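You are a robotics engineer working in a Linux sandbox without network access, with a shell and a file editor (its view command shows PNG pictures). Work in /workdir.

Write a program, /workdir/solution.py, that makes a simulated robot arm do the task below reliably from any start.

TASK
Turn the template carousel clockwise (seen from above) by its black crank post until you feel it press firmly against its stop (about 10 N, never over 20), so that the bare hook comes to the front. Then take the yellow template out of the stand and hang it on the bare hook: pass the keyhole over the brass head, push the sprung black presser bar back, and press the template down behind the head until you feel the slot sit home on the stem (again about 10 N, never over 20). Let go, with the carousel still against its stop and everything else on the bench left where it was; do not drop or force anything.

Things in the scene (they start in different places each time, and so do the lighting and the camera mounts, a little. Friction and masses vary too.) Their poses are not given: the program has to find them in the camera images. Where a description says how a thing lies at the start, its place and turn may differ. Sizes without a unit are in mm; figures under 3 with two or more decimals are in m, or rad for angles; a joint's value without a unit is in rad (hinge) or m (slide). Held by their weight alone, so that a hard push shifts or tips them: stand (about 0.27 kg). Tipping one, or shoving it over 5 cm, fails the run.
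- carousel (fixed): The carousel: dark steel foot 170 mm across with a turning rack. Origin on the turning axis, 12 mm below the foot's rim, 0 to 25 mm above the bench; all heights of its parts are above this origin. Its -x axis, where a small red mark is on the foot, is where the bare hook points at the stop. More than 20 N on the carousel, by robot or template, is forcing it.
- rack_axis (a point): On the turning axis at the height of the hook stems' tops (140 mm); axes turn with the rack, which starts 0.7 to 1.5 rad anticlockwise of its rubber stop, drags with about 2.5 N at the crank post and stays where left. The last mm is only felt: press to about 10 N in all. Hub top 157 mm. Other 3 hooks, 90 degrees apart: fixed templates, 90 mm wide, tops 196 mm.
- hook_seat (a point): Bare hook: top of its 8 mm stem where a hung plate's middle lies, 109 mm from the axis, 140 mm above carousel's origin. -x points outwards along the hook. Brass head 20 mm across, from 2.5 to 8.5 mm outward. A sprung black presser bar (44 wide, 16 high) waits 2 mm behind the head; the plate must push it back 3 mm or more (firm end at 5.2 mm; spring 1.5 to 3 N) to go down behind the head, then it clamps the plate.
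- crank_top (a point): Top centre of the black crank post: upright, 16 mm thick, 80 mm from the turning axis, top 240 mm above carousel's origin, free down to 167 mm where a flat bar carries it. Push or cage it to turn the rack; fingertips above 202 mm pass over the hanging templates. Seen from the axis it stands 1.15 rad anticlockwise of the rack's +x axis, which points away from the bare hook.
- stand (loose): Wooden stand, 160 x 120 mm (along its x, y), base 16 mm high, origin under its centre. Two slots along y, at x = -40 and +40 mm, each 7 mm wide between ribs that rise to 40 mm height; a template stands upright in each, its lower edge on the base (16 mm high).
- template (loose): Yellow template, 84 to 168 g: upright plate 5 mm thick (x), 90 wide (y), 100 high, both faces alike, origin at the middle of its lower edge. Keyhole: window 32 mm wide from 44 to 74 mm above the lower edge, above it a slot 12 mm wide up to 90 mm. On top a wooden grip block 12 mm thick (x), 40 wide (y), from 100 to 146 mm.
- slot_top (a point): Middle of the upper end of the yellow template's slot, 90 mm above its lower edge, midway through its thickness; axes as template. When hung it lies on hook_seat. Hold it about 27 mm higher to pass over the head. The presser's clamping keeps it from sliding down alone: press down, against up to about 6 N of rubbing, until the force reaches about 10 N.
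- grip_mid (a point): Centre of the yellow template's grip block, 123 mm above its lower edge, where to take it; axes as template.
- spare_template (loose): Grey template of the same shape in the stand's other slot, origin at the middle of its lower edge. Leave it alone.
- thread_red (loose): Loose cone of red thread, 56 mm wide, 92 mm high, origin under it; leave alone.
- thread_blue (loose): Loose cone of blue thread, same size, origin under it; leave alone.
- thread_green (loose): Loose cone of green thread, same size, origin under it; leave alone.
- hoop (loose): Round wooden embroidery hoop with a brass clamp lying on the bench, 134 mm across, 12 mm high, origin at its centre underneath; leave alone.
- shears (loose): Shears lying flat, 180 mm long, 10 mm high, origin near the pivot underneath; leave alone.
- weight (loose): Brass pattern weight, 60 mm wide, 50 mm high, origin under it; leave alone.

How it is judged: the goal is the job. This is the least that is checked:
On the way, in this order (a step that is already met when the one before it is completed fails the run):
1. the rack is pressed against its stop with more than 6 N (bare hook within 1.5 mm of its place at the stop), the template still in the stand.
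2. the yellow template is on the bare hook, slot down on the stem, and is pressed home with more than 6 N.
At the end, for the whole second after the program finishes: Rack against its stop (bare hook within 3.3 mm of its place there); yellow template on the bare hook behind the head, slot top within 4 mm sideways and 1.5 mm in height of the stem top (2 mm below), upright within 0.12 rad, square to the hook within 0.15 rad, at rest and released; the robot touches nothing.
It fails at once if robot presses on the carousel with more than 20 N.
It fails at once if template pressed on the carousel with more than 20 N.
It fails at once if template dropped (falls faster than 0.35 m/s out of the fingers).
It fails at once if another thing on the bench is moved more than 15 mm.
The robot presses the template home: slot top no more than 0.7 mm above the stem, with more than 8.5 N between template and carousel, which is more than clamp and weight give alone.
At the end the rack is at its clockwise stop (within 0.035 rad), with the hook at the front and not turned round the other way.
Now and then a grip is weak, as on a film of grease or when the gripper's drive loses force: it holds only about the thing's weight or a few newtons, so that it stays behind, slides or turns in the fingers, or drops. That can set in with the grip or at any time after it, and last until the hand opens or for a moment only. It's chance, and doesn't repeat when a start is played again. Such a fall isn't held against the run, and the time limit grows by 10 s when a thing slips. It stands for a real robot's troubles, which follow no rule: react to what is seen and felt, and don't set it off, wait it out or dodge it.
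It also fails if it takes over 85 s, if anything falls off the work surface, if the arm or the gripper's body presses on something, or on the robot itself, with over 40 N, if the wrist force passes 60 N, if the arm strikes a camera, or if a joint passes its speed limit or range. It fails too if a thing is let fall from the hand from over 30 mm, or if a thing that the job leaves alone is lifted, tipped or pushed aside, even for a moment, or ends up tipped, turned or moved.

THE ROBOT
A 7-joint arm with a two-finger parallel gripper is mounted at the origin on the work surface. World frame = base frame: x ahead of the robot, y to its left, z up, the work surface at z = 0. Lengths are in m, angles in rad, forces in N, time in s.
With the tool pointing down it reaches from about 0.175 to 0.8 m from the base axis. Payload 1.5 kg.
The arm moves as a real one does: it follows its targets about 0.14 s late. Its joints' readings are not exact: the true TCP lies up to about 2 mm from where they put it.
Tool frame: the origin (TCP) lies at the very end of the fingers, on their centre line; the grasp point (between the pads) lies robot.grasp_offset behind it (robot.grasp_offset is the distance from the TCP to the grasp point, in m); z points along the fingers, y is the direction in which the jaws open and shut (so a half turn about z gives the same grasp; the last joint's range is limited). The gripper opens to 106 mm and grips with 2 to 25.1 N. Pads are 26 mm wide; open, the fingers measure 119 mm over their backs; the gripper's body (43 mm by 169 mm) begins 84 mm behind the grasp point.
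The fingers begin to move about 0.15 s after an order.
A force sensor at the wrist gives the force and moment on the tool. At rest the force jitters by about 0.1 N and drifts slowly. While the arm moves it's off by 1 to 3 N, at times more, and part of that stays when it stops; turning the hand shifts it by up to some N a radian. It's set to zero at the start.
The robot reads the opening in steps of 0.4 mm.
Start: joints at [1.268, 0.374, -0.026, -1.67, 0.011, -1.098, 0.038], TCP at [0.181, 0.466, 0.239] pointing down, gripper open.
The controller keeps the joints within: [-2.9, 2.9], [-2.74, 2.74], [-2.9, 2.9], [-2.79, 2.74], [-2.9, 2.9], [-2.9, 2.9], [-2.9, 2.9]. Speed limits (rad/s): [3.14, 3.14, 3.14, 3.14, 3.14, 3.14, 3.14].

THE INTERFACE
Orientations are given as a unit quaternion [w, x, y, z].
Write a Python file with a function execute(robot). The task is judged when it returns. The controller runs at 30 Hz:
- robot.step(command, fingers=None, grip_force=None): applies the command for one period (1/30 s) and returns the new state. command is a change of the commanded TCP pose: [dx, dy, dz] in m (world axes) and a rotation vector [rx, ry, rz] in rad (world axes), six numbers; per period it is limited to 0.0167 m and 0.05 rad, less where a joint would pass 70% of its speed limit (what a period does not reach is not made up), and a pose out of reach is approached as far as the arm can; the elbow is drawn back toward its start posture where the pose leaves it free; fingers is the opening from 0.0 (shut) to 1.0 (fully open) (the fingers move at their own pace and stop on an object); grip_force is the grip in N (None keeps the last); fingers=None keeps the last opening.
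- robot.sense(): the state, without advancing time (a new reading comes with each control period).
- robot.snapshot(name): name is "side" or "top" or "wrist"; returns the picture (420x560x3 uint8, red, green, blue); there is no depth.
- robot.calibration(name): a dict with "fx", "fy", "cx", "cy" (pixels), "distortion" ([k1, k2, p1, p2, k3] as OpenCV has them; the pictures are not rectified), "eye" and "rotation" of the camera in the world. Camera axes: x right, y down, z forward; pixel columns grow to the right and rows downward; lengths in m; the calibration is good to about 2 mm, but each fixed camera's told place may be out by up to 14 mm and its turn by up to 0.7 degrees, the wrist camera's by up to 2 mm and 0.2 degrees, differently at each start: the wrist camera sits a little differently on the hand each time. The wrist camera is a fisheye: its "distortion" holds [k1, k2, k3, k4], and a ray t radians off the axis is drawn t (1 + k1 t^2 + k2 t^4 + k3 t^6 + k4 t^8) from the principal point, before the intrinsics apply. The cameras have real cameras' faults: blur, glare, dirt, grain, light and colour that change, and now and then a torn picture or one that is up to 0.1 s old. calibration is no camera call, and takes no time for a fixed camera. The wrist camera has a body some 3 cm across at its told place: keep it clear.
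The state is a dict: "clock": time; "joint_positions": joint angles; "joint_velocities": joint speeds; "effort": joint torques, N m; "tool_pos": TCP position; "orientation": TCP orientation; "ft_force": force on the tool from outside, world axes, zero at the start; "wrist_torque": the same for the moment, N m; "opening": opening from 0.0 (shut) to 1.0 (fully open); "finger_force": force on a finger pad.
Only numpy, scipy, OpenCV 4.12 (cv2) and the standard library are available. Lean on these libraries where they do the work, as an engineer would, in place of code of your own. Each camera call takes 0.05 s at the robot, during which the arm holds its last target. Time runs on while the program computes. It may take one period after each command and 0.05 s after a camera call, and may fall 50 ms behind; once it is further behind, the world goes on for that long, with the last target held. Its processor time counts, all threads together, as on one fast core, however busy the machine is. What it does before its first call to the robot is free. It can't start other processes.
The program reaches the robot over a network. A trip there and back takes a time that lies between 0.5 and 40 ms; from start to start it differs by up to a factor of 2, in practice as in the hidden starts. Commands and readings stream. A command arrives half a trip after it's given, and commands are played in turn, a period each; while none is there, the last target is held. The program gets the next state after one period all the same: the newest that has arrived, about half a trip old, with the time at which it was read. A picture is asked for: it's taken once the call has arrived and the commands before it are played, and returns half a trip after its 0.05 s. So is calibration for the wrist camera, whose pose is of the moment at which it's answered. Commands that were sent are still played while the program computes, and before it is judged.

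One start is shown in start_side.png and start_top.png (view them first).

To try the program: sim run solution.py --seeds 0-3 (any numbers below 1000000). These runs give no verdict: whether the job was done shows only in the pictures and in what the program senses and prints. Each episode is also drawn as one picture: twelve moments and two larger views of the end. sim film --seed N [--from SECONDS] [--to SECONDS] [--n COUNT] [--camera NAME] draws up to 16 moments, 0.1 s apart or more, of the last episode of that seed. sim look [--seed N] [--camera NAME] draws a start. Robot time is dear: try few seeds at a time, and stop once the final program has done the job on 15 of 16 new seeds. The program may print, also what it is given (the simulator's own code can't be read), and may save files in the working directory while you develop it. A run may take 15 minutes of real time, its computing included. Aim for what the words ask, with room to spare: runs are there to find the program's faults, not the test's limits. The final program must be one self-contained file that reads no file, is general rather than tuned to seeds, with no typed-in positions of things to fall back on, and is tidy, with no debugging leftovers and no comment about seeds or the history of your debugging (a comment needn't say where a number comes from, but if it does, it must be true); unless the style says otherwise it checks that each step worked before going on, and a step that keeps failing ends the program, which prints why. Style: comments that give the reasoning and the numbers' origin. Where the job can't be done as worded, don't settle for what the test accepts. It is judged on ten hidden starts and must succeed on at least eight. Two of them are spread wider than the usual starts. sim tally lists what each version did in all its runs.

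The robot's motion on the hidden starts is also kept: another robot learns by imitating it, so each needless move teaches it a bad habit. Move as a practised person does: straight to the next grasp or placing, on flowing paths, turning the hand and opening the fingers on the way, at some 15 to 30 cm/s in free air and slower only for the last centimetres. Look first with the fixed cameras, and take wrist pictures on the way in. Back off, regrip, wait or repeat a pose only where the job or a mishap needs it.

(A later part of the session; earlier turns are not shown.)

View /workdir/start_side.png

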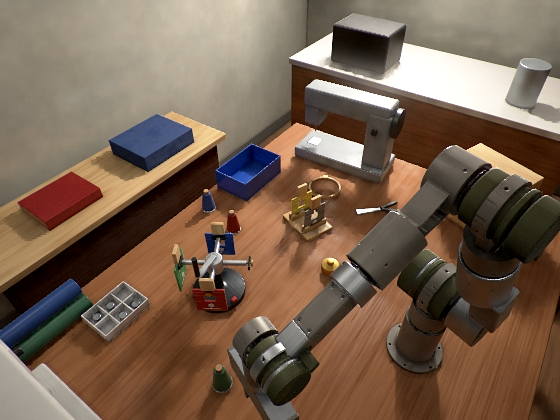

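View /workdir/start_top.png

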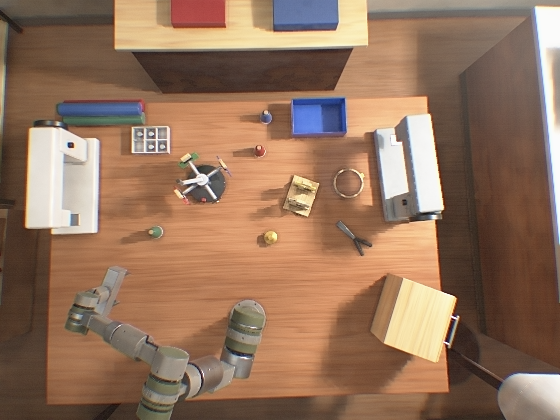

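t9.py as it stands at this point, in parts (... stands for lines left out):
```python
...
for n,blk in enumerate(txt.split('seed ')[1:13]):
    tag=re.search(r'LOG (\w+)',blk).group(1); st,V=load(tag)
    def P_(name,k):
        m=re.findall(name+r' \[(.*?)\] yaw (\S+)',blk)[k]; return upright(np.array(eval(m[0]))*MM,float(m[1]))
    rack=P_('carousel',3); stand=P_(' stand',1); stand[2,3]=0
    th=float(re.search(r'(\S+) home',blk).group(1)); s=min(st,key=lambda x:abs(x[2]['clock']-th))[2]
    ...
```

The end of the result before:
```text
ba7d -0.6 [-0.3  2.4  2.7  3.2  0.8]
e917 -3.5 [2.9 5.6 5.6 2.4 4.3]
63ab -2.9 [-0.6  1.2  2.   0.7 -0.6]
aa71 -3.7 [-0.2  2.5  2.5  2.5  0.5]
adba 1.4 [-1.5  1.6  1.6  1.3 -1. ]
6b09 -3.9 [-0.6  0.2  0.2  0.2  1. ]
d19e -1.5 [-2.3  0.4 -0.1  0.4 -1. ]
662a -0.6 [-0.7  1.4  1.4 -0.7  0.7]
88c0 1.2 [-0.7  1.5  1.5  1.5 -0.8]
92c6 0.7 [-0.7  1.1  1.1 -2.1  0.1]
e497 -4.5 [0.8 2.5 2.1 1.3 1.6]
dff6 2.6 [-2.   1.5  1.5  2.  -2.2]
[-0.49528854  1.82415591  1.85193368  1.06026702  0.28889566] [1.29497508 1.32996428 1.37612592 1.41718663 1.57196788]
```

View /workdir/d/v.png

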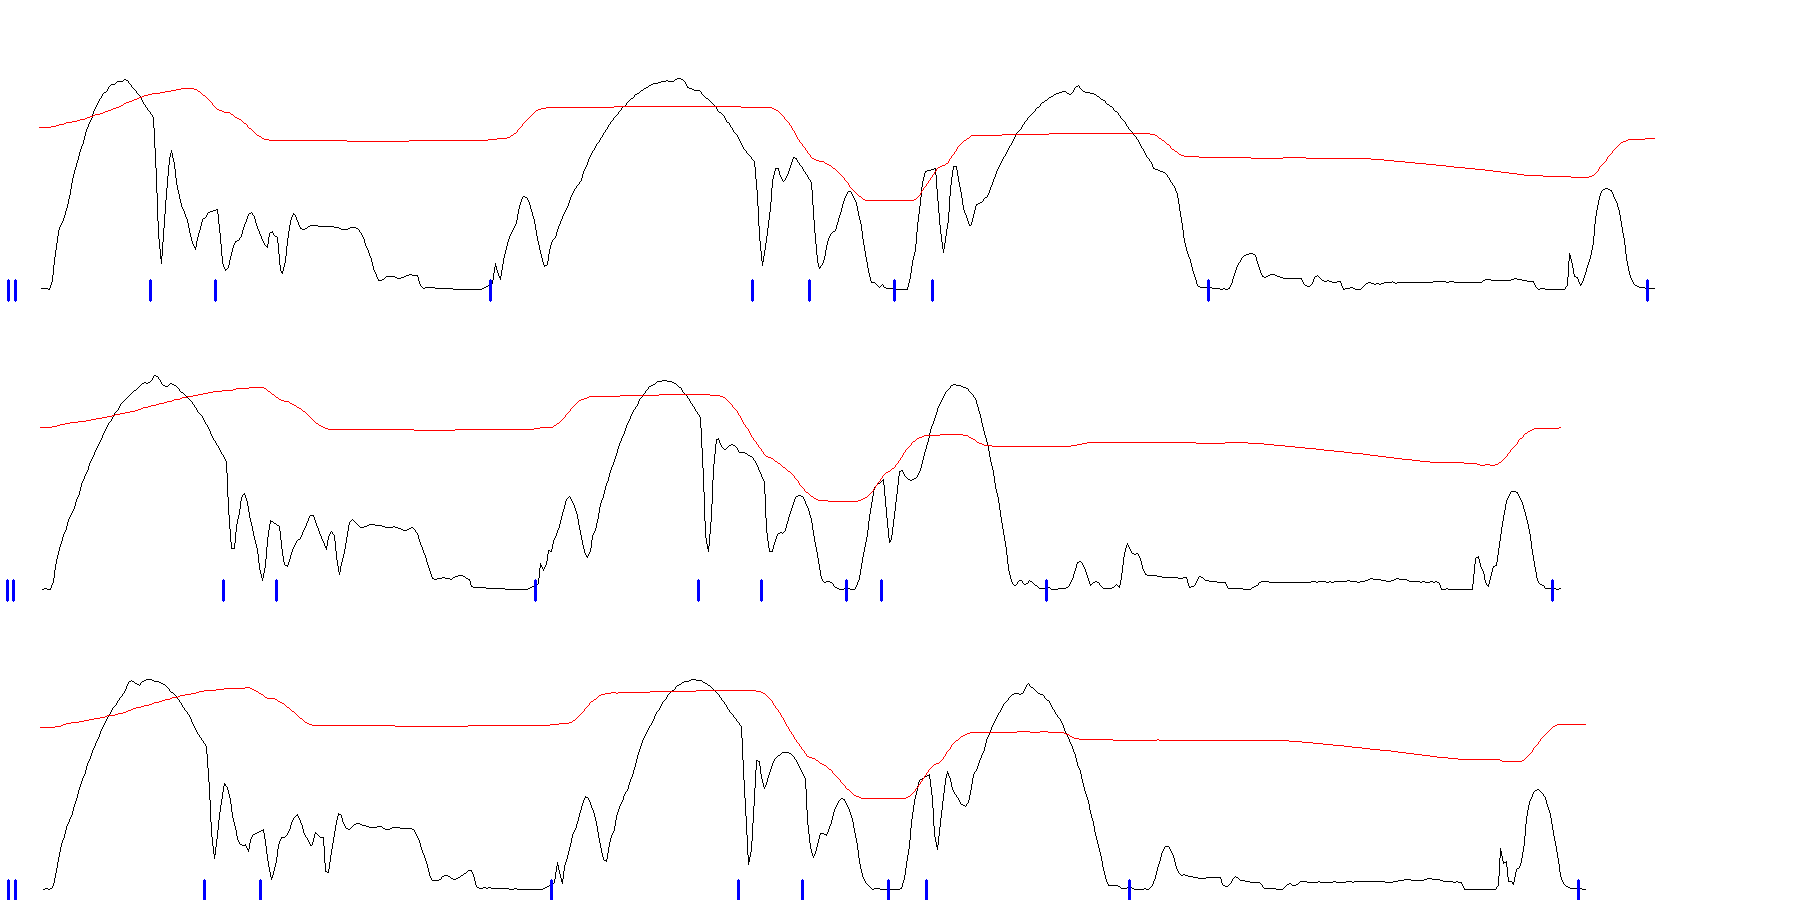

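```bash
cd /workdir; cat > t10.py <<'E'
from dev import *
import re
exec(open('vis2.py').read())
txt=open('o1').read()
for n,blk in enumerate(txt.split('seed ')[1:13]):
    tag=re.search(r'LOG (\w+)',blk).group(1); st,V=load(tag)
    def P_(name,k):
        m=re.findall(name+r' \[(.*?)\] yaw (\S+)',blk)[k]; return upright(np.array(eval(m[0]))*MM,float(m[1]))
    r=P_('carousel',0); s=P_(' stand',0); o=[]
    for g in (r,r@upright((0,0,0),1.57),r@upright((0,0,0),-1.57),pose((.1,.1,0))@r,pose((-.08,0,0))@r): o.append(finish(locate(V[2],RACK_OUTLINE,RACK,g,(.004,.0125,.021)))[1])
    for g in (s,s@pose((.08,0,0)),s@pose((0,.1,0)),s@upright((0,0,0),.7),s@pose((-.15,0,0))): o.append(finish(locate(V[5],STAND_OUTLINE,STAND,g,(0,)))[1])
    m=[]
    for M,z,yaws,per in ((RACK_OUTLINE,.012,np.arange(-.2,2.45,.1),9),(STAND_OUTLINE,0,np.arange(-1.5,1.6,.1),np.pi)):
        T=0
        for v in V[:2]:
            S,xs,ys=finish(sweep(v,M,np.array([.55,0,z]),(.3,.55),yaws,.007)); T=T+np.array([cv2.dilate(q,np.ones((9,9))) for q in np.float32(S)])
        a,i,j=np.unravel_index(T.argmax(),T.shape); far=np.hypot(xs[:,None]-xs[i],ys-ys[j])>.1
        m+=[T.max(),T[:,far].max(),T[np.abs(wrap(yaws-yaws[a],per))>.5].max()]
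    print(tag,np.round(o,2),np.round(m,2))
E
OMP_NUM_THREADS=1 python3 t10.py
```

```text
ba7d [0.42 0.34 0.37 0.26 0.27 0.61 0.35 0.32 0.26 0.27] [0.55 0.28 0.42 0.52 0.32 0.32]
e917 [0.45 0.3  0.31 0.14 0.16 0.46 0.29 0.13 0.15 0.18] [0.52 0.18 0.28 0.52 0.36 0.29]
63ab [0.52 0.38 0.38 0.16 0.2  0.51 0.27 0.18 0.25 0.23] [0.6  0.22 0.28 0.67 0.4  0.35]
aa71 [0.52 0.35 0.38 0.17 0.23 0.64 0.33 0.15 0.25 0.29] [0.56 0.24 0.28 0.57 0.39 0.39]
adba [0.43 0.33 0.36 0.16 0.19 0.57 0.43 0.17 0.25 0.15] [0.56 0.25 0.28 0.62 0.35 0.34]
6b09 [0.44 0.34 0.36 0.22 0.2  0.55 0.25 0.18 0.23 0.21] [0.52 0.21 0.27 0.56 0.35 0.35]
d19e [0.46 0.33 0.34 0.22 0.17 0.66 0.34 0.19 0.23 0.18] [0.59 0.24 0.24 0.65 0.39 0.29]
662a [0.49 0.36 0.36 0.12 0.17 0.56 0.23 0.18 0.19 0.14] [0.61 0.26 0.32 0.59 0.35 0.32]
88c0 [0.47 0.34 0.33 0.18 0.19 0.62 0.26 0.14 0.21 0.21] [0.55 0.2  0.38 0.67 0.36 0.33]
92c6 [0.49 0.33 0.36 0.12 0.17 0.42 0.3  0.14 0.15 0.16] [0.5  0.21 0.28 0.55 0.42 0.37]
e497 [0.57 0.39 0.4  0.18 0.16 0.55 0.34 0.14 0.34 0.23] [0.6  0.28 0.33 0.6  0.37 0.37]
dff6 [0.49 0.36 0.32 0.21 0.17 0.7  0.29 0.27 0.26 0.17] [0.51 0.28 0.36 0.54 0.38 0.33]
```

```bash
cd /workdir; python3 - <<'E'
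v=open('vis.py').read(); v2=open('vis2.py').read(); c=open('ctl.py').read()
head='''"""Turn the carousel to its stop, then hang the yellow template on the bare hook.

The fixed cameras give rough poses, the wrist camera exact ones: in both, the edges of a
box-and-cylinder model are matched to the picture, which works in any light. The last
millimetres at the stop, the presser and the seat are felt. Lengths are in m, except in the
shape models, which are in mm.
"""
import time

'''
def rep(s,a,b):
    assert s.count(a)==1,(a,s.count(a)); return s.replace(a,b)
# ---- vision
models='''RACK, RACK_OUTLINE = Model(rack_parts(), 4), Model(rack_parts(), 10)
STAND, STAND_OUTLINE = Model(stand_parts(), 4), Model(stand_parts(), 10)
TEMPLATE = Model(template_parts(), 3)
'''
v2=rep(v2,models,'')
v2=rep(v2,'\nUPRIGHT_DOUBT = (0.01, 0.01, 0.005, 0, 0, 0.1)\n','\n')
v=rep(v,"    return Model(parts, spacing=50)\n","    return Model(parts, spacing=50)\n\n\n# Outlines have fewer edge points and serve for searching; the dense models serve for fitting.\n"+models+"UPRIGHT_DOUBT = (0.01, 0.01, 0.005, 0, 0, 0.1)  # for fit(): a thing that can shift and turn but not tilt\n")
v=rep(v,"def stand_parts(filled=(-40, 40)):","def stand_parts():")
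v=rep(v,"    return parts + [part for x in filled for part in template_parts(x, 16)]","    return parts + template_parts(-40, 16) + template_parts(40, 16)")
v=rep(v,"def __init__(self, parts, spacing=5.0):","def __init__(self, parts, spacing):")
v=rep(v,"CRANK_BEARING = 1.15\n","CRANK_BEARING = 1.15  # of the post, from the rack's +x axis\ninv = np.linalg.inv\n")
v=rep(v,"inv = np.linalg.inv\n\n\n# ---------------------------------------------------------------- shape","# ---------------------------------------------------------------- shape")
v=rep(v,"def wrap(angle, period=2 * np.pi):\n    return (angle + period / 2) % period - period / 2\n",'''def wrap(angle):
    return (angle + np.pi) % (2 * np.pi) - np.pi


def mean_pose(poses):
    return upright(np.mean([p[:3, 3] for p in poses], axis=0), np.mean([yaw_of(p) for p in poses]))
''')
v=rep(v,"    knots = np.ceil","    # The lens is smooth enough to project every eighth cell only and interpolate the rest.\n    knots = np.ceil")
v=rep(v,"np.arange(knots[k]) * 8 + 3.5 - 4 - cells[k]","np.arange(knots[k]) * 8 - 0.5 - cells[k]")
v=rep(v,"        self.camera, self.blockers, self.tool = camera, list(blockers), tool","        self.blockers, self.tool = list(blockers), tool")
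v=rep(v,"                for axis in np.flatnonzero","                # Edges across a plate's thickness are too short to give a direction.\n                for axis in np.flatnonzero")
v=rep(v,"def fit(views, model, guess, sigma, windows=(5, 4, 3, 2, 2, 1.5)):","def fit(view, model, guess, sigma, windows=(5, 4, 3, 2, 2, 1.5)):")
v=rep(v,"onto those in the pictures","onto those in the picture")
a=v.index("        rows, found = [], []"); b=v.index("        step = np.zeros(6)")
v=v[:a]+'''        points, pixels, normals = view.edges(model, guess @ pose(change[:3], change[3:]))
        if len(points) < 10:
            return guess, 0.0
        nudged = [apply(guess @ pose(*np.split(change + d, 2)), points) for d in 1e-4 * np.eye(6)]
        jacobian = ((view.project(np.array(nudged)) - pixels) * normals).sum(2).T / 1e-4
        offset, trust = find_edges(view, pixels, normals, window)
'''+v[b:]
v=rep(v,"        change += step\n","        change += step\n        yield\n")
v=rep(v,"    support = np.mean(trust * (np.abs(offset - jacobian @ step) < 0.7))\n    return guess @ pose(change[:3], change[3:]), support","    return guess @ pose(change[:3], change[3:]), np.mean(trust * (np.abs(offset - jacobian @ step) < 0.7))")
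v=rep(v,"the share of the visible edge that then","its support: the share of the visible edge that then")
v=rep(v,"""        local = apply(self.to_camera, np.reshape(points, (-1, 3)))
""","""        if not len(points):
            return np.zeros((0, 2))
        local = apply(self.to_camera, np.reshape(points, (-1, 3)))
""")
v2=v2.replace("fit([view],","fit(view,").replace("points = points[view.shows(points)] if len(points) else points","points = points[view.shows(points)]")
v2=rep(v2,"reach=0.05, turn=0.2):","reach, turn):")
v2=rep(v2,'''    y, z = np.array(edges + plate + block).T * MM
    best, spans = np.zeros(3), np.array(spans)
    for reach, steps in ((spans, (0.0006, 0.0015, 0.015)), (np.minimum(spans, (0.0006, 0.0015, 0.015)), (0.0002, 0.0005, 0.003))):
''','''    y, z = np.array(edges + plate + block).T[:, :, None] * MM
    best, coarse, fine = np.zeros(3), (0.0006, 0.0015, 0.015), (0.0002, 0.0005, 0.003)
    for reach, steps in ((spans, coarse), (np.minimum(spans, coarse), fine)):
''')
v2=rep(v2,"cos, sin, y, z = np.cos(turn), np.sin(turn), y.reshape(-1, 1), z.reshape(-1, 1)","cos, sin = np.cos(turn), np.sin(turn)")
v2=rep(v2,"        match = (0.7","        # Edges give the precision; yellow on the plate and none on the block rules out look-alikes.\n        match = (0.7")
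v2=rep(v2,"        k = np.argmax(match - 0.02 * doubt)","        k = np.argmax(match - 0.02 * doubt)  # among equals, the smallest move")
# ---- arm
arm=c[:c.index("# ---------------------------------------------------------------- the job")]
arm=rep(arm,'''        return self.mean("finger_force", 2) < 12
''','''        """The pads press with less than half the grip that was ordered."""
        return self.mean("finger_force", 3) < GRIP_FORCE / 2
''')
arm=rep(arm,"FULL_GAP = 0.106\n","FULL_GAP = 0.106\nGRIP_FORCE = 25.0\n")
arm=rep(arm,"grip_force=25.0","grip_force=GRIP_FORCE")
arm=rep(arm,'''        self.holding = False

''','''        self.holding = False  # if so, fingers that shut raise Lost
        self.carrying = False  # if so, a grip that weakens raises Slipped

''')
arm=rep(arm,'''            raise Lost
''','''            raise Lost
        if self.carrying and self.weak():
            raise Slipped("the grip has weakened")
''')
arm=rep(arm,'''"""Add a stroke to goal. Its peak speed is 1.5 times speed, its acceleration 1 m/s^2 at most."""''','''"""Add a stroke to goal, bowed by bulge. It peaks at 1.5 times speed and 1 m/s^2."""''')
arm=rep(arm,'''        self.strokes, self.goal = [], self.target.copy()
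''','''        """Drop the strokes and ease to a stop."""
        self.strokes, self.goal = [], self.target.copy()
        run_out = 2 * self.last_step
        self.follow(lambda u: run_out * u, 3 * PERIOD)
''') if 0 else arm
job='''# ---------------------------------------------------------------- the job

OPEN_GAP = 0.046  # 15 mm to spare on each side of the post, 17 mm on each side of the block
CRANK_RADIUS = 0.080
CRANK_LEVEL = 0.214  # fingertips over the carousel's origin: 18 mm over the hung templates
CLEAR_LEVEL = 0.256  # likewise: 16 mm over the post
STAND_FLOOR = 0.016  # the height of a standing template's lower edge
BLOCK_TOP = STAND_FLOOR + 0.146
HALF_TURN = upright((0, 0, 0), np.pi)
# The tool in the template's frame: pads on grip_mid (the TCP is 11.5 mm beyond the grasp point),
# jaws across the plate, which lets them bear the presser's push, and the camera on its +y side.
GRIP = upright((0, 0, 0.123 - 0.0115), np.pi / 2) @ pose(rotvec=(np.pi, 0, 0))
SLOT_TOP = 0.090 * UP
HUNG = pose((-0.109, 0, 0.140) - SLOT_TOP)  # the hung template in the rack's frame
PASS_HEIGHT = 0.027  # this far above that, the head is in the middle of the window
STAND_OFF = 0.028  # this far in front of it, the plate is 17 mm clear of the head
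# Right fits of wrist pictures have a support of 0.4 to 0.7, fits to nothing mostly under 0.3.
GOOD_FIT, FAIR_FIT = 0.4, 0.3
GOOD_MATCH = 0.5  # gauge() mostly gives 0.6 to 0.85 on the template
UNMOVED, SLIPS = (0.0006, 0.001, 0.003), (0.006, 0.024, 0.15)  # spans for gauge()


class Job:
    def __init__(self, robot):
        self.arm = Arm(robot)
        self.rack = self.stand = None  # poses in the world; the stand's +y is on the camera's side
        self.stop = None  # the rack's yaw at its stop
        self.slot = None  # x of the yellow template's slot in the stand's frame
        self.held = None  # the template in the tool frame

    def run(self):
        self.survey_bench()
        self.turn_rack()
        self.approach_stand()
        for _ in range(4):
            try:
                try:
                    self.take()
                    self.carry()
                    self.hang()
                    break
                except Slipped as why:
                    print(f"{why}: standing the template back for a fresh grip")
                    self.put_back()
            except Lost:
                print("the template has left the fingers")
                self.recover()
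        else:
            raise Failure("the template could not be hung in four tries")
        if yaw_of(self.rack) - self.stop > 0.02:  # 2.2 mm at the hook, of 3.3 allowed
            print("the rack has left its stop: turning it back")
            self.arm.go_to_height(self.rack[2, 3] + CLEAR_LEVEL + 0.01)
            self.arm.run(0.1)
            self.turn_rack()
        self.arm.settle()

    def look(self):
        """A wrist picture in which the held template, if any, hides what is behind it."""
        view = self.arm.look()
        if self.arm.holding:
            view.blockers.append((TEMPLATE, view.tool @ self.held))
        return view

    def find(self, name, guess, heights):
        """Locate the rack or stand in a picture taken on the way; failing that, at rest and more widely."""
        outline, model = (RACK_OUTLINE, RACK) if name == "rack" else (STAND_OUTLINE, STAND)
        for reach, turn, enough in ((0.055, 0.2, GOOD_FIT), (0.055, 0.3, GOOD_FIT), (0.2, 1.6, FAIR_FIT)):
            view = self.look()
            found, support = self.arm.think(locate(view, outline, model, guess, heights, reach, turn))
            note(self.arm, name, found, support)
            if support > enough:
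                return found, view
            self.arm.settle()
        raise Failure(f"the wrist camera cannot find the {name}")

    def refine(self, name, guess):
        """Fit the rack or stand, whose pose is known to a few mm; search for it if that fails."""
        view = self.look()
        found, support = self.arm.think(fit(view, RACK if name == "rack" else STAND, guess, UPRIGHT_DOUBT))
        note(self.arm, name, found, support)
        if support > GOOD_FIT:
            return found, view
        self.arm.settle()
        return self.find(name, guess, guess[2, 3] + np.array([-0.007, 0, 0.007]))

    # ------------------------------------------------------------ the carousel

    def crank_pose(self, rack_yaw, level, lead=0.0):
        """The hand around the post, jaws along its path, lead ahead of it."""
        bearing = rack_yaw + CRANK_BEARING
        centre = self.rack[:3, 3] + [CRANK_RADIUS * np.cos(bearing), CRANK_RADIUS * np.sin(bearing), level]
        yaw = min(bearing, np.arctan2(centre[1], centre[0]) + 2.5)  # the last joint ends at 2.9
        return np.r_[centre + lead * np.array([np.sin(yaw), -np.cos(yaw), 0]), yaw, 0, 0]

    def survey_bench(self):
        """Find carousel, stop and stand with the fixed cameras while setting off for the crank."""
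        arm = self.arm
        views = [arm.look("top"), arm.look("side")]
        # The hook stops facing the robot, give or take 0.9 rad, and starts 0.7 to 1.5 rad from there.
        racks = finish(survey(views, RACK_OUTLINE, 0.012, np.arange(-0.2, 2.45, 0.1)))
        self.rack = rough = mean_pose(racks)
        note(arm, "coarse", *racks)
        # Until the carousel's height is known, stay clear of the tallest one with room to spare.
        arm.go(within_reach(self.crank_pose(yaw_of(rough), CLEAR_LEVEL + 0.025)))
        seen_from_top, _ = arm.think(fit(views[0], RACK_OUTLINE, racks[0], UPRIGHT_DOUBT, (2, 1.5, 1.5)))
        self.stop = stop_from_mark(views[0], seen_from_top)
        stands = arm.think(survey(views, STAND_OUTLINE, 0.0, np.arange(-1.5, 1.6, 0.1)))
        self.slot = np.copysign(0.04, sum(yellow_side(view, stand) for view, stand in zip(views, stands)))
        note(arm, "stands", *stands, self.slot, "stop", self.stop)
        arm.run(0.3)
        self.rack, _ = self.find("rack", rough, (0.004, 0.0125, 0.021))
        # The fixed cameras misplace the stand by about as much as the carousel.
        self.stand = pose((self.rack - rough)[:3, 3] * [1, 1, 0]) @ mean_pose(stands)

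    def turn_rack(self):
        """Lower the open fingers around the post and push it to the stop with the trailing pad."""
        arm = self.arm
        arm.gap = OPEN_GAP
        lead = OPEN_GAP / 2 - 0.008
        for _ in range(2):
            arm.go_level(within_reach(self.crank_pose(yaw_of(self.rack), CLEAR_LEVEL)))
            arm.run(0.25)
            arm.go_to_height(self.rack[2, 3] + CLEAR_LEVEL - 0.01)
            arm.run(0.15)
            self.rack, _ = self.refine("rack", self.rack)
            start = yaw_of(self.rack)
            farthest = self.crank_pose(start - 1.3 if self.stop is None else self.stop, CLEAR_LEVEL)
            tilt = within_reach(farthest) - farthest
            arm.go_level(self.crank_pose(start, CRANK_LEVEL) + tilt)
            arm.go_to_height(self.rack[2, 3] + CRANK_LEVEL)
            arm.run(0.15)
            arm.go(self.crank_pose(start, CRANK_LEVEL, lead) + tilt)
            arm.run(0.1)
            push = self.push_crank(start, lead)

            # Come off the post before rising, so that the rack is left where it is. The arm has
            # flexed by some 2 mm, which puts the post 0.02 rad short of where the joints have it.
            post_at = apply(arm.tool(), (0, -lead, 0)) - self.rack[:3, 3]
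            pushed_to = np.arctan2(post_at[1], post_at[0]) - CRANK_BEARING + 0.02
            arm.go(arm.goal - shift(0.016 * arm.tool()[:3, 1] * [1, 1, 0]))
            arm.run(0.1)
            arm.go_to_height(self.rack[2, 3] + CLEAR_LEVEL + 0.004)
            self.rack, _ = self.refine("rack", upright(self.rack[:3, 3], pushed_to))
            arm.run(0.1)
            if push and abs(yaw_of(self.rack) - pushed_to) < 0.1:
                self.stop = yaw_of(self.rack)
                print(f"rack pressed against its stop with {push:.1f} N")
                return
        raise Failure("the rack's stop was not felt")

    def push_crank(self, yaw, lead):
        """Turn briskly until the stop is near, then creep to 10 N. Returns that force, or None.

        Turning the hand shifts the wrist sensor's level forces by newtons, so the push is read
        from the pads: finger_force is the mean of the two, and only one touches the post."""
        arm = self.arm
        # The mark tells the stop to 0.03 rad. Without it, the stop is 0.7 rad or more away.
        slow_from = yaw - 0.6 if self.stop is None else self.stop + 0.07
        last = yaw - 1.7 if self.stop is None else self.stop - 0.35
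        speed, firm, upward = 0.0, 0, arm.mean("ft_force", 8)[2]
        for _ in range(round(15 / PERIOD)):
            push, felt = 2 * arm.states[-1]["finger_force"], arm.mean("ft_force", 2)
            firm = firm + 1 if push > 9.3 else 0
            if firm == 3:
                return push
            brisk = np.sqrt(2 * 0.25 * CRANK_RADIUS * max(yaw - slow_from, 0))  # braking at 0.25 m/s^2
            if brisk or not speed:
                coasting = felt
            if yaw < last or np.linalg.norm(felt - coasting) > 15:
                break
            # At about 2 N/mm of arm stiffness and 0.2 s of lag, 12 mm/s overshoots by little.
            speed = min(speed + 0.4 * PERIOD, 0.09, np.clip(0.0015 * (10.5 - push), -0.01, 0.012) + brisk)
            advance = speed * PERIOD
            if push > 7 and speed > 0.03:  # met early: take back the target's head start on the arm
                advance, speed, slow_from = -0.14 * speed, 0.0, np.inf
            turned = yaw - advance / CRANK_RADIUS
            step = self.crank_pose(turned, CRANK_LEVEL, lead) - self.crank_pose(yaw, CRANK_LEVEL, lead)
            # As the arm flexes, the pad also drags the post up or down: give way to that.
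            arm.tick(step + shift(UP * 0.0006 * (felt[2] - upward) * PERIOD * (not brisk)))
            yaw = turned
        return None

    # ------------------------------------------------------------ the stand

    def standing(self):
        return self.stand @ pose((self.slot, 0, STAND_FLOOR))

    def approach_stand(self):
        """Cross over the rack and come down to 15 mm over the yellow template's block."""
        arm = self.arm
        # Take the template from its other side if the last joint would come near its end.
        template = self.standing()
        if yaw_of(template) + np.pi / 2 - np.arctan2(template[1, 3], template[0, 3]) > 2.7:
            self.stand, self.slot = self.stand @ HALF_TURN, -self.slot
        arm.go_level(tool_vector(self.standing() @ GRIP))
        arm.run(0.45)
        self.stand, view = self.find("stand", self.stand, (0.0,))
        self.confirm_slot(view)
        arm.go_level(tool_vector(self.standing() @ GRIP))
        arm.go_to_height(BLOCK_TOP + 0.015)
        arm.run(0.1)

    def confirm_slot(self, view):
        """Whether the yellow template is in the slot it was thought to be in; if not, change over."""
        side = yellow_side(view, self.stand)
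        note(self.arm, "side", side, self.slot)
        if side * np.sign(self.slot) < -0.03:
            self.slot = -self.slot
            return False
        return True

    def take(self):
        """Grip the standing template and start to lift it."""
        arm = self.arm
        for _ in range(3):
            self.stand, view = self.refine("stand", self.stand)
            if self.confirm_slot(view):
                template, match = arm.think(gauge(view, self.standing(), (0.006, 0.002, 0)))
                note(arm, "standing", inv(self.standing()) @ template, match)
                if match > GOOD_MATCH:
                    break
            arm.go_level(tool_vector(self.standing() @ GRIP))
            arm.settle()
        else:
            raise Failure("the yellow template is not to be seen in the stand")
        # The stand is on the bench; a picture taken on the way down tells its height less well.
        self.stand[2, 3], template[2, 3] = 0.0, STAND_FLOOR
        # The gripper's body is then 223 mm high: keep it 8 mm over the templates on a tall carousel.
        grip = pose(UP * max(0.0, self.rack[2, 3] + 0.196 + 0.008 - 0.223)) @ GRIP
        arm.go_level(tool_vector(template @ grip))
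        arm.go_to_height((template @ grip)[2, 3], 0.1)
        arm.run(0.05)
        self.held = inv(grip)
        self.close()
        view = arm.look()
        # Look again at the top of the ribs: up to there, a sliding template is still in its slot.
        arm.carrying = True
        arm.go_to_height(arm.goal[2] + 0.030, 0.08)
        seen, match = arm.think(gauge(view, view.tool @ self.held, (0.004, 0.002, 0)))
        if match > GOOD_MATCH:
            self.held = inv(view.tool) @ seen
        note(arm, "held", GRIP @ self.held, match)
        arm.run()
        view = arm.look()
        arm.go_to_height(arm.goal[2] + 0.060)
        if self.check_grip(view) > 0.005:
            raise Slipped("the template slid as it was lifted")

    def close(self):
        arm = self.arm
        arm.gap = 0.0
        arm.wait(0.8, lambda: arm.mean("finger_force", 3) > 0.6 * GRIP_FORCE)
        note(arm, "closed", arm.opening() * 1000, arm.mean("finger_force", 1))
        if not 0.010 < arm.opening() < 0.015:  # the block is 12 mm thick
            raise Lost
        arm.holding = True

    def release(self):
        arm = self.arm
        arm.holding, arm.carrying, arm.gap = False, False, OPEN_GAP
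        arm.wait(0.6, lambda: arm.opening() > 0.02)

    def check_grip(self, view, spans=SLIPS):
        """Bring the held pose up to date. Returns how far the slot has moved in the hand."""
        view.blockers = view.blockers[:1]  # the template does not hide itself
        expected = view.tool @ self.held
        seen, match = self.arm.think(gauge(view, expected, UNMOVED))
        moved, better = self.arm.think(gauge(view, expected, spans))
        note(self.arm, "grip", inv(expected) @ seen, match, inv(expected) @ moved, better)
        # Shadows on the block can mimic its edges, so a slip must match clearly better.
        if better > max(match + 0.07, GOOD_MATCH):
            seen = moved
        self.held = inv(view.tool) @ seen
        return np.linalg.norm(apply(seen, SLOT_TOP) - apply(expected, SLOT_TOP))

    def route(self, goal):
        """The least bow away from the carousel that carries the plate clear of the rack, and
        whether it must pass over the spare template, judged in plan view."""
        here = self.arm.goal
        rack = apply(self.rack, RACK.points[RACK.points[:, 2] > 0.04])[:, :2]
        spare = apply(self.stand, TEMPLATE.points[::4] + [-self.slot, 0, 0])[:, :2]
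        plate = np.c_[np.linspace(-0.045, 0.045, 10), np.zeros((10, 2))]
        options = []
        for bow in (0.0, 0.015, 0.03, 0.045, 0.06, 0.08):
            bulge = -bow * self.rack[:3, 0]
            path = [here + u * (goal - here) + 4 * u * (1 - u) * shift(bulge) for u in np.linspace(0, 1, 30)]
            swept = KDTree(np.vstack([apply(tool_pose(vector), plate)[:, :2] for vector in path]))
            lack = max(0.0, 0.018 - swept.query(rack)[0].min())
            over = swept.query(spare)[0].min() < 0.03
            # Clearing the rack comes first; passing over the spare costs 70 mm more of lifting.
            options.append((100 * lack + 0.07 * over + bow, bulge, over))
            yield
        return min(options, key=lambda option: option[0])[1:]

    def travel(self, template):
        """Carry the template to above the given pose. Returns the hand's vector for that pose."""
        arm = self.arm
        goal = tool_vector(template @ inv(self.held))
        bulge, over = arm.think(self.route(goal))
        note(arm, "route", bulge, over)
        below = arm.goal[2] - (tool_pose(arm.goal) @ self.held)[2, 3]  # from the TCP to the lower edge
        # The lower edge travels 18 mm over the spare template, or else over the 92 mm cones.
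        arm.go_to_height((BLOCK_TOP if over else 0.092) + 0.018 + below)
        # Set off sideways once it is clear of the ribs, or about to clear the spare.
        arm.run(done=lambda: arm.tool()[2, 3] - below > (0.13 if over else 0.055))
        arm.go_level(goal, bulge=bulge)
        arm.run(0.3 if over else 0.6)
        return goal

    def put_back(self):
        """Stand the template in its slot again, let go, which ends a weak grip, and rise over it."""
        arm = self.arm
        arm.carrying = False
        arm.halt()

        def offset():
            return (inv(self.standing()) @ arm.tool() @ self.held)[:3, 3]

        arm.wait(0.2)
        self.check_grip(arm.look())
        if np.hypot(*offset()[:2]) > 0.02:
            self.travel(self.standing())
        # The slot is only 1 mm wider than the plate on each side: if it lands on a rib, try beside.
        for aside in (0.0, 0.002, -0.002):
            arm.settle()
            if offset()[2] > 0.024:
                arm.go_exactly(self.standing() @ pose((aside, 0, 0.032)) @ inv(self.held), 0.1)
                arm.settle()
            arm.press(-UP, arm.mean("ft_force", 3), 3.0, 0.003, lambda: offset()[2] < -0.006,
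                      lambda felt: 2 * (aside - offset()[0]) * (offset()[2] > 0.02) * self.stand[:3, 0])
            self.check_grip(arm.look())
            note(arm, "put", offset() * 1000)
            if offset()[2] < 0.012:
                self.release()
                arm.go_to_height(BLOCK_TOP + 0.015)
                return arm.settle()
            arm.go_to_height(arm.goal[2] + 0.010)
        raise Failure("the template will not go back into its slot")

    def recover(self):
        """The fingers are empty. Over the slot, the template has stayed behind and can be taken again."""
        arm = self.arm
        arm.halt()
        self.release()
        if np.hypot(*(arm.tool() - self.standing())[:2, 3]) > 0.05:
            raise Failure("the template has fallen onto the bench")
        arm.go_level(tool_vector(self.standing() @ GRIP))
        arm.go_to_height(BLOCK_TOP + 0.015)
        arm.settle()

    # ------------------------------------------------------------ the hook

    def on_hook(self, out=0.0, up=0.0):
        """The template's pose on or before the hook, facing the way it is held."""
        where = self.rack @ HUNG @ pose((-out, 0, up))
        return where if self.stand[1, 1] > 0 else where @ HALF_TURN

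    def slot_offset(self):
        """The slot's top from the hook's seat, in the rack's axes: inwards, across, up."""
        return apply(inv(self.rack @ HUNG) @ self.arm.tool() @ self.held, SLOT_TOP) - SLOT_TOP

    def carry(self):
        arm = self.arm
        arm.go_to_height(self.travel(self.on_hook(STAND_OFF, PASS_HEIGHT))[2])
        arm.run()
        arm.carrying = False

    def hang(self):
        """Thread the template on and press it home; back out and aim again if it catches."""
        arm = self.arm
        for _ in range(3):
            arm.settle()
            # Hook and template in one picture: the errors of camera mount and joints cancel.
            self.rack, view = self.refine("rack", self.rack)
            self.check_grip(view)
            if arm.weak() or (GRIP @ self.held)[2, 3] < -0.018:
                raise Slipped("the grip is too poor to push the presser back")
            zero = arm.mean("ft_force", 6)
            if self.thread_on(zero) and self.slide_down(zero) and self.press_home(zero):
                return
            print("the template did not go onto the hook: backing out")
            self.back_out()
        raise Slipped("the template keeps catching on the hook")

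    def steering(self, felt):
        """Sideways velocity: keep the slot over the stem, but yield (2 N/mm) if the stem guides it."""
        across = self.rack[:3, 1]
        return across * (-2 * self.slot_offset()[1] + 0.001 * felt @ across)

    def thread_on(self, zero):
        """Pass the window over the head and push the presser to its firm end."""
        arm = self.arm
        if np.abs(self.slot_offset()[1:] - (0, PASS_HEIGHT)).max() > 0.005:
            arm.go_exactly(self.on_hook(STAND_OFF, PASS_HEIGHT) @ inv(self.held))
            arm.settle()
        # The plate would meet the head 11 mm out, the presser 3 mm out and its end 2.2 mm in.
        arm.go_exactly(self.on_hook(0.014, PASS_HEIGHT) @ inv(self.held), 0.04)
        arm.run(0.1)

        def steer(felt):
            return (self.steering(felt) + 2 * (PASS_HEIGHT - self.slot_offset()[2]) * UP) * (not arm.strokes)

        # The spring gives 3 N at most, so 4.2 N is the firm end.
        firm = arm.press(self.rack[:3, 0], zero, 4.2, 0.003,
                         lambda: self.slot_offset()[0] > 0.009 or arm.weak(), steer)
        note(arm, "in", firm, self.slot_offset() * 1000, arm.mean("ft_force", 2) - zero)
        return firm and self.slot_offset()[0] > -0.003

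    def lower(self, zero, force, gain, height):
        """Press down on the hook, to a force (True) or else to a height. The presser is held back
        until the slot is behind the head (7 mm down, taken as 12), then left to clamp the plate."""
        arm, inward = self.arm, self.rack[:3, 0]

        def steer(felt):
            push = 4.2 if self.slot_offset()[2] > PASS_HEIGHT - 0.012 else 0.5
            return self.steering(felt) + inward * 0.0012 * (push + felt @ inward)

        return arm.press(-UP, zero, force, gain, lambda: self.slot_offset()[2] < height or arm.weak(), steer)

    def slide_down(self, zero):
        """Rubbing takes up to 6 N; 8 N well above the seat means that the plate has caught."""
        caught = self.lower(zero, 8.0, 0.0015, 0.005)
        note(self.arm, "slid", caught, self.slot_offset() * 1000, self.arm.mean("ft_force", 2) - zero)
        return not caught

    def press_home(self, zero):
        """Press to 10 N, let go and look. If the block slid in the fingers, grip afresh and repeat."""
        arm = self.arm
        for _ in range(4):
            # The lagging arm adds about 1 N more. If it gets 6 mm past the seat, the grip has slid.
            pressed = self.lower(zero, 9.2, 0.001, -0.006)
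            note(arm, "home", pressed, self.slot_offset() * 1000, arm.mean("ft_force", 2) - zero)
            if not (pressed and abs(self.slot_offset()[2]) < 0.0035):
                self.check_grip(arm.look(), (0.003, 0.03, 0.1))
                # Letting go is only safe once the slot is well down behind the head.
                if self.slot_offset()[2] > (0.005 if pressed else 0.018):
                    return False
            pressed_at = len(arm.states)
            self.release()
            force = max((state["ft_force"] - zero)[2] for state in arm.states[pressed_at - 1:])
            # Done, the fingertips rise to 20 mm over the block; if not, they stay around it.
            arm.go_to_height(self.rack[2, 3] + (0.216 if pressed else 0.170), 0.15)
            arm.settle()
            self.rack, view = self.refine("rack", self.rack)
            template, match = arm.think(gauge(view, self.on_hook(up=0.006), (0.003, 0.014, 0.06)))
            height = (inv(self.on_hook()) @ template)[2, 3]
            note(arm, "hung", inv(self.on_hook()) @ template, match)
            if pressed and match < FAIR_MATCH:
                raise Failure("the template is not to be seen on the hook")
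            if pressed and (height < 0.005 or match < GOOD_MATCH):
                print(f"template pressed home with {force:.1f} N; seen {height / MM:+.1f} mm from the seat")
                return True
            print("the block slid in the fingers: gripping afresh to press again")
            template = self.on_hook(up=np.clip(height, 0, 0.018))
            arm.go_exactly(template @ GRIP, 0.1)
            arm.settle()
            zero = arm.mean("ft_force", 4)
            self.held = inv(arm.tool()) @ template
            self.close()
        raise Failure("the template could not be pressed home")

    def back_out(self):
        """Bring the window level with the head again and draw the template off the hook."""
        arm = self.arm
        self.check_grip(arm.look())
        if self.slot_offset()[0] > -0.008:
            arm.go_to_height(arm.goal[2] + PASS_HEIGHT - self.slot_offset()[2], 0.03)
            arm.settle()
        # The pull counts from the push still on the presser, so 10 N is under 6 N on the head.
        if arm.press(-self.rack[:3, 0], arm.mean("ft_force", 3), 10.0, 0.002,
                     lambda: self.slot_offset()[0] < 0.003 - STAND_OFF, lambda felt: 0):
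            raise Failure("the template is stuck on the hook")


def execute(robot):
    try:
        Job(robot).run()
    except Failure as why:
        print(f"stopped: {why}")
'''
job=rep(job,"GOOD_MATCH = 0.5  # gauge() mostly gives 0.6 to 0.85 on the template","GOOD_MATCH, FAIR_MATCH = 0.5, 0.35  # gauge() mostly gives 0.6 to 0.85 on the template")
open('src.py','w').write(head+v+'\n'+v2.lstrip('\n').join(['\n',''])+arm+job)
E
sed -i 's/spy.pics\[-1\]\[4\]=(v.camera,/spy.pics[-1][4]=(inv(v.to_camera),/' harness.py
python3 - <<'E'
s=open('/workdir/harness.py').read()
s=s.replace("            st=robot.step(","            fingers,grip_force=INJECT(s,fingers,grip_force)\n            st=robot.step(").replace("_execute = execute","_execute = execute\nINJECT=lambda s,f,g:(f,g)")
open('/workdir/harness.py','w').write(s)
E
cat > mk.sh <<'E'
cat src.py harness.py $1 > run.py; grep -v -E '^\s+note\((self\.)?arm' src.py > solution.py
E
cat > inj.py <<'E'

# test only: one fault per episode, chosen by a counter file
import os
_k=0
while True:
    try: os.close(os.open(f'd/case_{_k}',os.O_CREAT|os.O_EXCL)); break
    except FileExistsError: _k+=1
CASE=open('d/cases').read().split()[_k]; print('CASE',CASE)
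S=dict(on=False,used=False,n=0)
def INJECT(spy,f,g):
    if S['on'] and f>0: S['on']=False
    if S['on']:
        if CASE.startswith('drop'): return 0.3,g
        return f,2.0
    return f,g
def arm_at(name,delay=0):
    old=getattr(Job,name)
    def new(self,*a,**k):
        if not S['used']:
            S['used']=True
            tick=self.arm.tick
            def t2(*b):
                S['n']+=1
                if S['n']==delay+1: S['on']=True; print('  inject',self.arm.states[-1]['clock'])
                return tick(*b)
            self.arm.tick=t2
        return old(self,*a,**k)
    setattr(Job,name,new)
kind,*p=CASE.split(':')
if kind in('weak','drop'): arm_at(p[0],int(p[1]))
if kind=='off':
    _t=Job.thread_on
    def t(self,z):
        if not S['used']: S['used']=True; self.held=self.held@pose((0,float(p[0])*MM,float(p[1])*MM)); S['h']=pose((0,-float(p[0])*MM,-float(p[1])*MM))
        return _t(self,z)
    Job.thread_on=t
if kind=='nomark': stop_from_mark=lambda *a:None
E
cat > ri.sh <<'E'
seeds=$1; shift; rm -f d/case_*; echo "$@" > d/cases; sh mk.sh inj.py; sim run run.py --seeds $seeds > o3; grep -v -E "drawn|stands|coarse|standing \[|closed|route|side|printed" o3 | cut -c1-160
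E
sh ri.sh 42-47 weak:carry:30 weak:thread_on:35 weak:slide_down:40 off:3.5:0 off:0:9 nomark
```

```text
seed 42: ran (22.96 s, 0.33 s of it while the program computed)
  peaks (forces smoothed over 0.04 s; joint_speed as a share of its limit): {'wrist_N': 11.93, 'joint_speed': 0.33}
    CASE weak:slide_down:40
    3.59 rack [682.0, 27.7, 21.0] yaw 0.906 tilt -0.000 0.473
    4.10 rack [677.5, 30.4, 21.3] yaw 0.900 tilt -0.000 0.538
    7.17 rack [678.3, 31.2, 21.7] yaw 0.122 tilt 0.000 0.615
    rack pressed against its stop with 9.7 N
    9.18 stand [610.1, -273.1, -2.4] yaw -0.417 tilt 0.000 0.627
    10.00 stand [610.0, -273.2, -1.6] yaw -0.417 tilt 0.000 0.655
    11.07 held [-1.2, -0.8, -3.7] yaw -0.000 tilt 0.000 0.585
    11.62 grip [-0.2, -0.0, 0.0] yaw -0.000 tilt 0.000 0.661 [-0.2, 1.9, 2.5] yaw -0.000 tilt 0.015 0.736
    13.77 rack [677.6, 31.1, 21.7] yaw 0.117 tilt 0.000 0.579
    13.83 grip [0.2, -0.2, -0.5] yaw -0.000 tilt -0.003 0.669 [0.2, -0.0, 0.5] yaw -0.000 tilt -0.006 0.671
    15.47 in True [ 2.345  0.111 26.683] [-4.75  -0.325  0.248]
      inject 16.8
    16.87 slid False [ 5.599  0.184 14.611] [-3.222 -0.98   0.775]
    16.87 home False [ 5.599  0.184 14.611] [-3.222 -0.98   0.775]
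    17.01 grip [-0.6, 0.2, -0.5] yaw 0.000 tilt -0.000 0.427 [-0.6, 1.9, -1.5] yaw 0.000 tilt 0.017 0.444
    17.89 rack [677.5, 30.9, 22.0] yaw 0.118 tilt 0.000 0.539
    17.93 hung [0.1, 0.5, 9.7] yaw -0.000 tilt 0.000 0.645
    the block slid in the fingers: gripping afresh to press again
    20.32 home True [ 1.911 -0.306 -0.587] [-4.215 -0.036  9.451]
    21.60 rack [677.8, 31.4, 21.8] yaw 0.118 tilt 0.000 0.552
    21.63 hung [-0.2, 1.3, -1.0] yaw -0.000 tilt -0.000 0.634
    template pressed home with 11.8 N; seen -1.0 mm from the seat
    LOG f5f4 weak [(16.83, 2.5), (18.82, 0.5)] [(18.82, 0.5)] 2
seed 43: ran (21.51 s, 0.32 s of it while the program computed)
  peaks (forces smoothed over 0.04 s; joint_speed as a share of its limit): {'wrist_N': 10.88, 'joint_speed': 0.35}
    CASE off:3.5:0
    3.12 rack [611.5, 67.2, 13.5] yaw 0.906 tilt -0.000 0.561
    3.60 rack [611.7, 67.0, 13.9] yaw 0.908 tilt -0.000 0.593
    7.32 rack [614.8, 66.8, 14.9] yaw -0.256 tilt 0.000 0.694
    rack pressed against its stop with 9.6 N
    9.46 stand [476.2, -262.7, -1.1] yaw 0.023 tilt 0.000 0.608
    10.23 stand [475.6, -262.7, -0.8] yaw 0.024 tilt 0.000 0.657
    11.32 held [-0.7, 0.2, 0.5] yaw -0.000 tilt 0.000 0.72
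    11.87 grip [-0.1, -0.0, 0.5] yaw 0.000 tilt 0.000 0.709 [-0.1, 1.1, 0.0] yaw 0.000 tilt 0.018 0.769
    14.54 rack [613.7, 66.9, 14.6] yaw -0.260 tilt 0.000 0.653
    14.61 grip [-0.0, -0.0, -0.0] yaw -0.000 tilt 0.000 0.685 [-0.0, 0.2, -1.0] yaw -0.000 tilt 0.015 0.759
    16.24 in True [ 1.901 -0.263 26.648] [-4.601  0.514 -0.397]
    18.21 slid False [ 0.083 -0.011  4.62 ] [-2.484  1.106  0.642]
    18.88 home True [-0.512 -0.065 -0.509] [-2.258  0.948  9.866]
    20.15 rack [613.7, 67.2, 14.7] yaw -0.260 tilt 0.000 0.651
    20.18 hung [-0.9, -3.6, -1.0] yaw 0.000 tilt -0.006 0.711
    template pressed home with 12.1 N; seen -1.0 mm from the seat
    LOG 093d weak [(11.13, 0.9)] [(11.13, 0.9)] 1
seed 44: ran (21.18 s, 0.29 s of it while the program computed)
  peaks (forces smoothed over 0.04 s; joint_speed as a share of its limit): {'wrist_N': 11.19, 'joint_speed': 0.4}
    CASE weak:carry:30
    3.02 rack [593.1, 89.5, 10.8] yaw 1.111 tilt -0.000 0.512
    3.57 rack [594.4, 88.6, 12.1] yaw 1.117 tilt -0.000 0.614
    6.64 rack [594.3, 90.3, 11.6] yaw 0.283 tilt -0.000 0.673
    rack pressed against its stop with 9.9 N
    9.08 stand [474.8, -264.3, 1.1] yaw 0.102 tilt -0.000 0.633
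    9.87 stand [475.2, -265.4, -1.0] yaw 0.108 tilt -0.000 0.681
    10.94 held [-2.0, -1.0, 0.5] yaw -0.000 tilt 0.000 0.692
    11.48 grip [0.1, 0.2, 0.5] yaw -0.000 tilt 0.000 0.67 [0.1, 15.5, -3.4] yaw -0.000 tilt 0.158 0.736
      inject 12.4833
    the grip has weakened: standing the template back for a fresh grip
    12.89 grip [0.1, 0.4, -0.0] yaw -0.000 tilt 0.000 0.665 [0.1, 1.4, 1.5] yaw -0.000 tilt 0.006 0.686
    16.10 grip [-0.2, 0.0, -0.0] yaw -0.000 tilt -0.000 0.695 [-0.2, 14.4, 5.3] yaw -0.000 tilt 0.117 0.727
    16.10 put [-0.116 -1.788 22.974]
    18.18 grip [0.2, -0.0, 0.5] yaw 0.000 tilt 0.000 0.608 [0.2, 20.4, 15.3] yaw 0.000 tilt 0.146 0.701
    18.18 put [ 2.161 18.919 36.167]
    19.86 grip [-0.4, -0.2, -0.5] yaw 0.000 tilt 0.000 0.645 [-0.4, 13.3, -5.2] yaw 0.000 tilt 0.144 0.818
    19.86 put [-1.673 11.785 25.765]
    stopped: the template will not go back into its slot
    LOG a2fd weak [(12.52, 2.0), (12.55, 2.0), (12.58, 2.0)] [(19.86, 2.0)] 212
seed 45: ran (39.11 s, 0.31 s of it while the program computed)
  peaks (forces smoothed over 0.04 s; joint_speed as a share of its limit): {'wrist_N': 10.94, 'joint_speed': 0.42}
    CASE weak:thread_on:35
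    2.98 rack [622.0, 130.2, 18.3] yaw 1.293 tilt -0.000 0.447
    3.45 rack [622.9, 129.6, 19.2] yaw 1.298 tilt -0.000 0.54
    6.70 rack [622.6, 129.6, 18.5] yaw 0.187 tilt 0.000 0.57
    rack pressed against its stop with 9.9 N
    8.81 stand [494.1, -151.1, -1.6] yaw -0.076 tilt -0.000 0.455
    9.59 stand [494.2, -152.9, -2.6] yaw -0.070 tilt -0.000 0.481
    10.67 held [-0.7, -0.8, -1.5] yaw -0.000 tilt 0.000 0.59
    11.21 grip [-0.0, -0.0, 0.0] yaw -0.000 tilt 0.000 0.606 [-0.0, -0.0, -1.0] yaw -0.000 tilt 0.003 0.609
    13.19 rack [622.6, 129.6, 19.0] yaw 0.185 tilt 0.000 0.549
    13.26 grip [0.2, -0.2, -0.5] yaw -0.000 tilt 0.000 0.431 [0.2, 0.3, 1.0] yaw -0.000 tilt 0.006 0.466
      inject 14.425
    14.49 in False [-0.789  0.107 26.748] [-1.401 -0.308 -0.065]
    the template did not go onto the hook: backing out
    14.63 grip [-0.8, -0.2, -0.5] yaw 0.000 tilt 0.000 0.409 [-0.8, -0.1, -1.0] yaw 0.000 tilt 0.003 0.415
    16.88 rack [622.7, 129.7, 18.8] yaw 0.184 tilt 0.000 0.561
    16.95 grip [0.7, 0.6, -1.0] yaw -0.000 tilt 0.000 0.452 [0.7, 0.9, -2.0] yaw -0.000 tilt 0.006 0.476
    the grip is too poor to push the presser back: standing the template back for a fresh grip
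    17.29 grip [-0.0, 0.2, 0.0] yaw -0.000 tilt 0.000 0.463 [-0.0, 1.0, -2.5] yaw -0.000 tilt 0.015 0.476
    20.93 grip [-0.3, 0.2, -0.0] yaw -0.000 tilt -0.000 0.629 [-0.3, 1.1, -0.5] yaw -0.000 tilt 0.012 0.63
    20.93 put [-1.7000e-02 -1.2420e+00  2.2633e+01]
    23.05 grip [0.1, -0.2, 0.5] yaw 0.000 tilt 0.000 0.612 [0.1, 1.0, 1.5] yaw 0.000 tilt 0.012 0.628
    23.05 put [ 2.38  -0.951 21.098]
    27.12 grip [0.2, -0.2, 1.0] yaw -0.000 tilt 0.000 0.629 [0.2, 1.5, 3.5] yaw -0.000 tilt 0.009 0.648
    27.12 put [-1.025 -0.897 -3.729]
    28.34 stand [492.8, -152.9, -1.6] yaw -0.062 tilt -0.000 0.459
    29.42 held [-0.7, -0.8, -1.5] yaw 0.000 tilt 0.000 0.599
    29.96 grip [-0.1, -0.0, 0.0] yaw -0.000 tilt 0.000 0.595 [-0.1, 0.1, -1.5] yaw -0.000 tilt 0.006 0.597
    31.91 rack [622.5, 129.5, 19.2] yaw 0.184 tilt 0.000 0.56
    31.98 grip [0.3, -0.2, 0.0] yaw -0.000 tilt 0.000 0.438 [0.3, 0.7, 1.0] yaw -0.000 tilt 0.009 0.465
    33.64 in True [ 2.52   0.061 26.685] [-4.622 -0.639  0.09 ]
    35.64 slid False [0.738 0.251 4.63 ] [-2.72  -0.517  0.356]
    36.48 home True [-0.064  0.004 -1.855] [-2.522  0.243 10.271]
    37.75 rack [622.7, 130.0, 18.9] yaw 0.185 tilt 0.000 0.553
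    37.78 hung [-0.5, 1.0, 0.5] yaw -0.000 tilt 0.009 0.501
    template pressed home with 11.7 N; seen +0.5 mm from the seat
    LOG b280 weak [(10.49, 0.6), (14.46, 2.1), (14.49, 2.0)] [(29.24, 0.7)] 357
seed 46: ran (28.27 s, 0.26 s of it while the program computed)
  peaks (forces smoothed over 0.04 s; joint_speed as a share of its limit): {'wrist_N': 10.85, 'joint_speed': 0.45}
    CASE off:0:9
    3.21 rack [641.5, 62.9, 5.2] yaw 1.524 tilt -0.000 0.559
    3.76 rack [640.4, 63.2, 5.4] yaw 1.527 tilt -0.000 0.594
    7.27 rack [643.4, 64.5, 6.5] yaw 0.074 tilt 0.000 0.655
    rack pressed against its stop with 9.9 N
    9.04 stand [462.0, -148.5, -0.8] yaw 0.195 tilt -0.000 0.465
    9.78 stand [461.8, -150.8, -0.7] yaw 0.196 tilt -0.000 0.589
    10.86 held [-0.8, -1.1, 0.0] yaw -0.000 tilt 0.000 0.703
    the grip has weakened: standing the template back for a fresh grip
    11.30 grip [0.1, 1.0, -0.5] yaw -0.000 tilt 0.000 0.634 [0.1, 4.8, -6.4] yaw -0.000 tilt 0.045 0.754
    12.11 grip [-0.1, -0.0, 0.5] yaw -0.000 tilt 0.000 0.654 [-0.1, -3.9, 5.6] yaw -0.000 tilt -0.036 0.706
    12.11 put [-0.689  4.578 -7.276]
    13.32 stand [461.6, -151.0, -1.6] yaw 0.196 tilt -0.000 0.626
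    14.41 held [-0.7, -0.2, 0.5] yaw -0.000 tilt -0.000 0.726
    14.96 grip [-0.2, 0.2, -0.0] yaw -0.000 tilt 0.000 0.69 [-0.2, 1.5, -0.5] yaw -0.000 tilt 0.015 0.721
    16.74 rack [642.5, 64.7, 6.4] yaw 0.072 tilt 0.000 0.606
    16.81 grip [0.3, 0.2, -0.5] yaw -0.000 tilt -0.000 0.678 [0.3, 1.1, -2.5] yaw -0.000 tilt 0.021 0.697
    18.14 in True [-10.81   -0.093  26.178] [-4.838 -0.08   1.249]
    the template did not go onto the hook: backing out
    18.29 grip [-0.4, 1.2, 0.0] yaw 0.000 tilt 0.003 0.554 [-0.4, 1.1, -9.5] yaw 0.000 tilt 0.018 0.726
    20.30 rack [642.5, 64.7, 6.4] yaw 0.072 tilt 0.000 0.606
    20.37 grip [0.3, -0.0, 0.0] yaw 0.000 tilt 0.000 0.718 [0.3, -0.0, 0.0] yaw 0.000 tilt 0.000 0.718
    22.60 in True [ 2.221 -0.031 26.663] [-4.602 -0.243 -0.447]
    24.67 slid False [0.063 0.443 4.959] [-2.763 -0.149  0.595]
    25.63 home True [-0.461 -0.122 -2.579] [-0.812  0.349  9.827]
    26.91 rack [642.4, 65.0, 6.2] yaw 0.072 tilt 0.000 0.571
    26.94 hung [-0.5, 0.0, -0.9] yaw 0.000 tilt -0.003 0.757
    template pressed home with 11.7 N; seen -0.9 mm from the seat
    LOG eb4d weak [(10.68, 0.7), (10.89, 18.7), (10.93, 5.9)] [(14.22, 0.7)] 35
seed 47: ran (31.57 s, 0.28 s of it while the program computed)
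  peaks (forces smoothed over 0.04 s; joint_speed as a share of its limit): {'wrist_N': 12.11, 'joint_speed': 0.54}
    CASE nomark
    2.90 rack [631.6, 164.8, 9.5] yaw 1.232 tilt -0.000 0.509
    3.47 rack [631.8, 165.2, 9.7] yaw 1.240 tilt -0.000 0.562
    16.30 rack [633.9, 164.7, 10.6] yaw -0.236 tilt -0.000 0.637
    rack pressed against its stop with 9.5 N
    19.06 stand [489.6, -291.6, -2.8] yaw 0.314 tilt 0.000 0.601
    19.82 stand [489.5, -293.2, -1.8] yaw 0.313 tilt -0.000 0.653
    20.92 held [-0.7, 0.0, -1.0] yaw -0.000 tilt -0.000 0.584
    21.48 grip [-0.1, -0.0, -0.0] yaw -0.000 tilt 0.000 0.564 [-0.1, 0.1, -0.5] yaw -0.000 tilt 0.009 0.577
    24.81 rack [633.0, 165.0, 10.5] yaw -0.240 tilt 0.000 0.625
    24.88 grip [-0.0, 0.8, -0.5] yaw -0.000 tilt 0.000 0.491 [-0.0, 0.2, -9.0] yaw -0.000 tilt 0.015 0.548
    26.44 in True [ 1.929 -0.087 26.696] [-4.53   0.944  0.653]
    28.54 slid False [ 0.374 -0.129  4.915] [-2.719  0.344  1.78 ]
    28.74 home True [ 0.441 -0.1    4.707] [-4.122  0.219  9.723]
    28.90 grip [0.0, 0.2, -0.0] yaw -0.000 tilt 0.000 0.537 [0.0, -0.4, -4.5] yaw -0.000 tilt 0.003 0.626
    30.20 rack [632.9, 165.3, 10.6] yaw -0.239 tilt 0.000 0.591
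    30.23 hung [-0.6, -0.8, -1.0] yaw -0.000 tilt 0.003 0.641
    template pressed home with 12.6 N; seen -1.0 mm from the seat
    LOG 5ff7 weak [(21.58, 13.5), (21.62, 10.6)] [(21.62, 10.6)] 2
6 run
```

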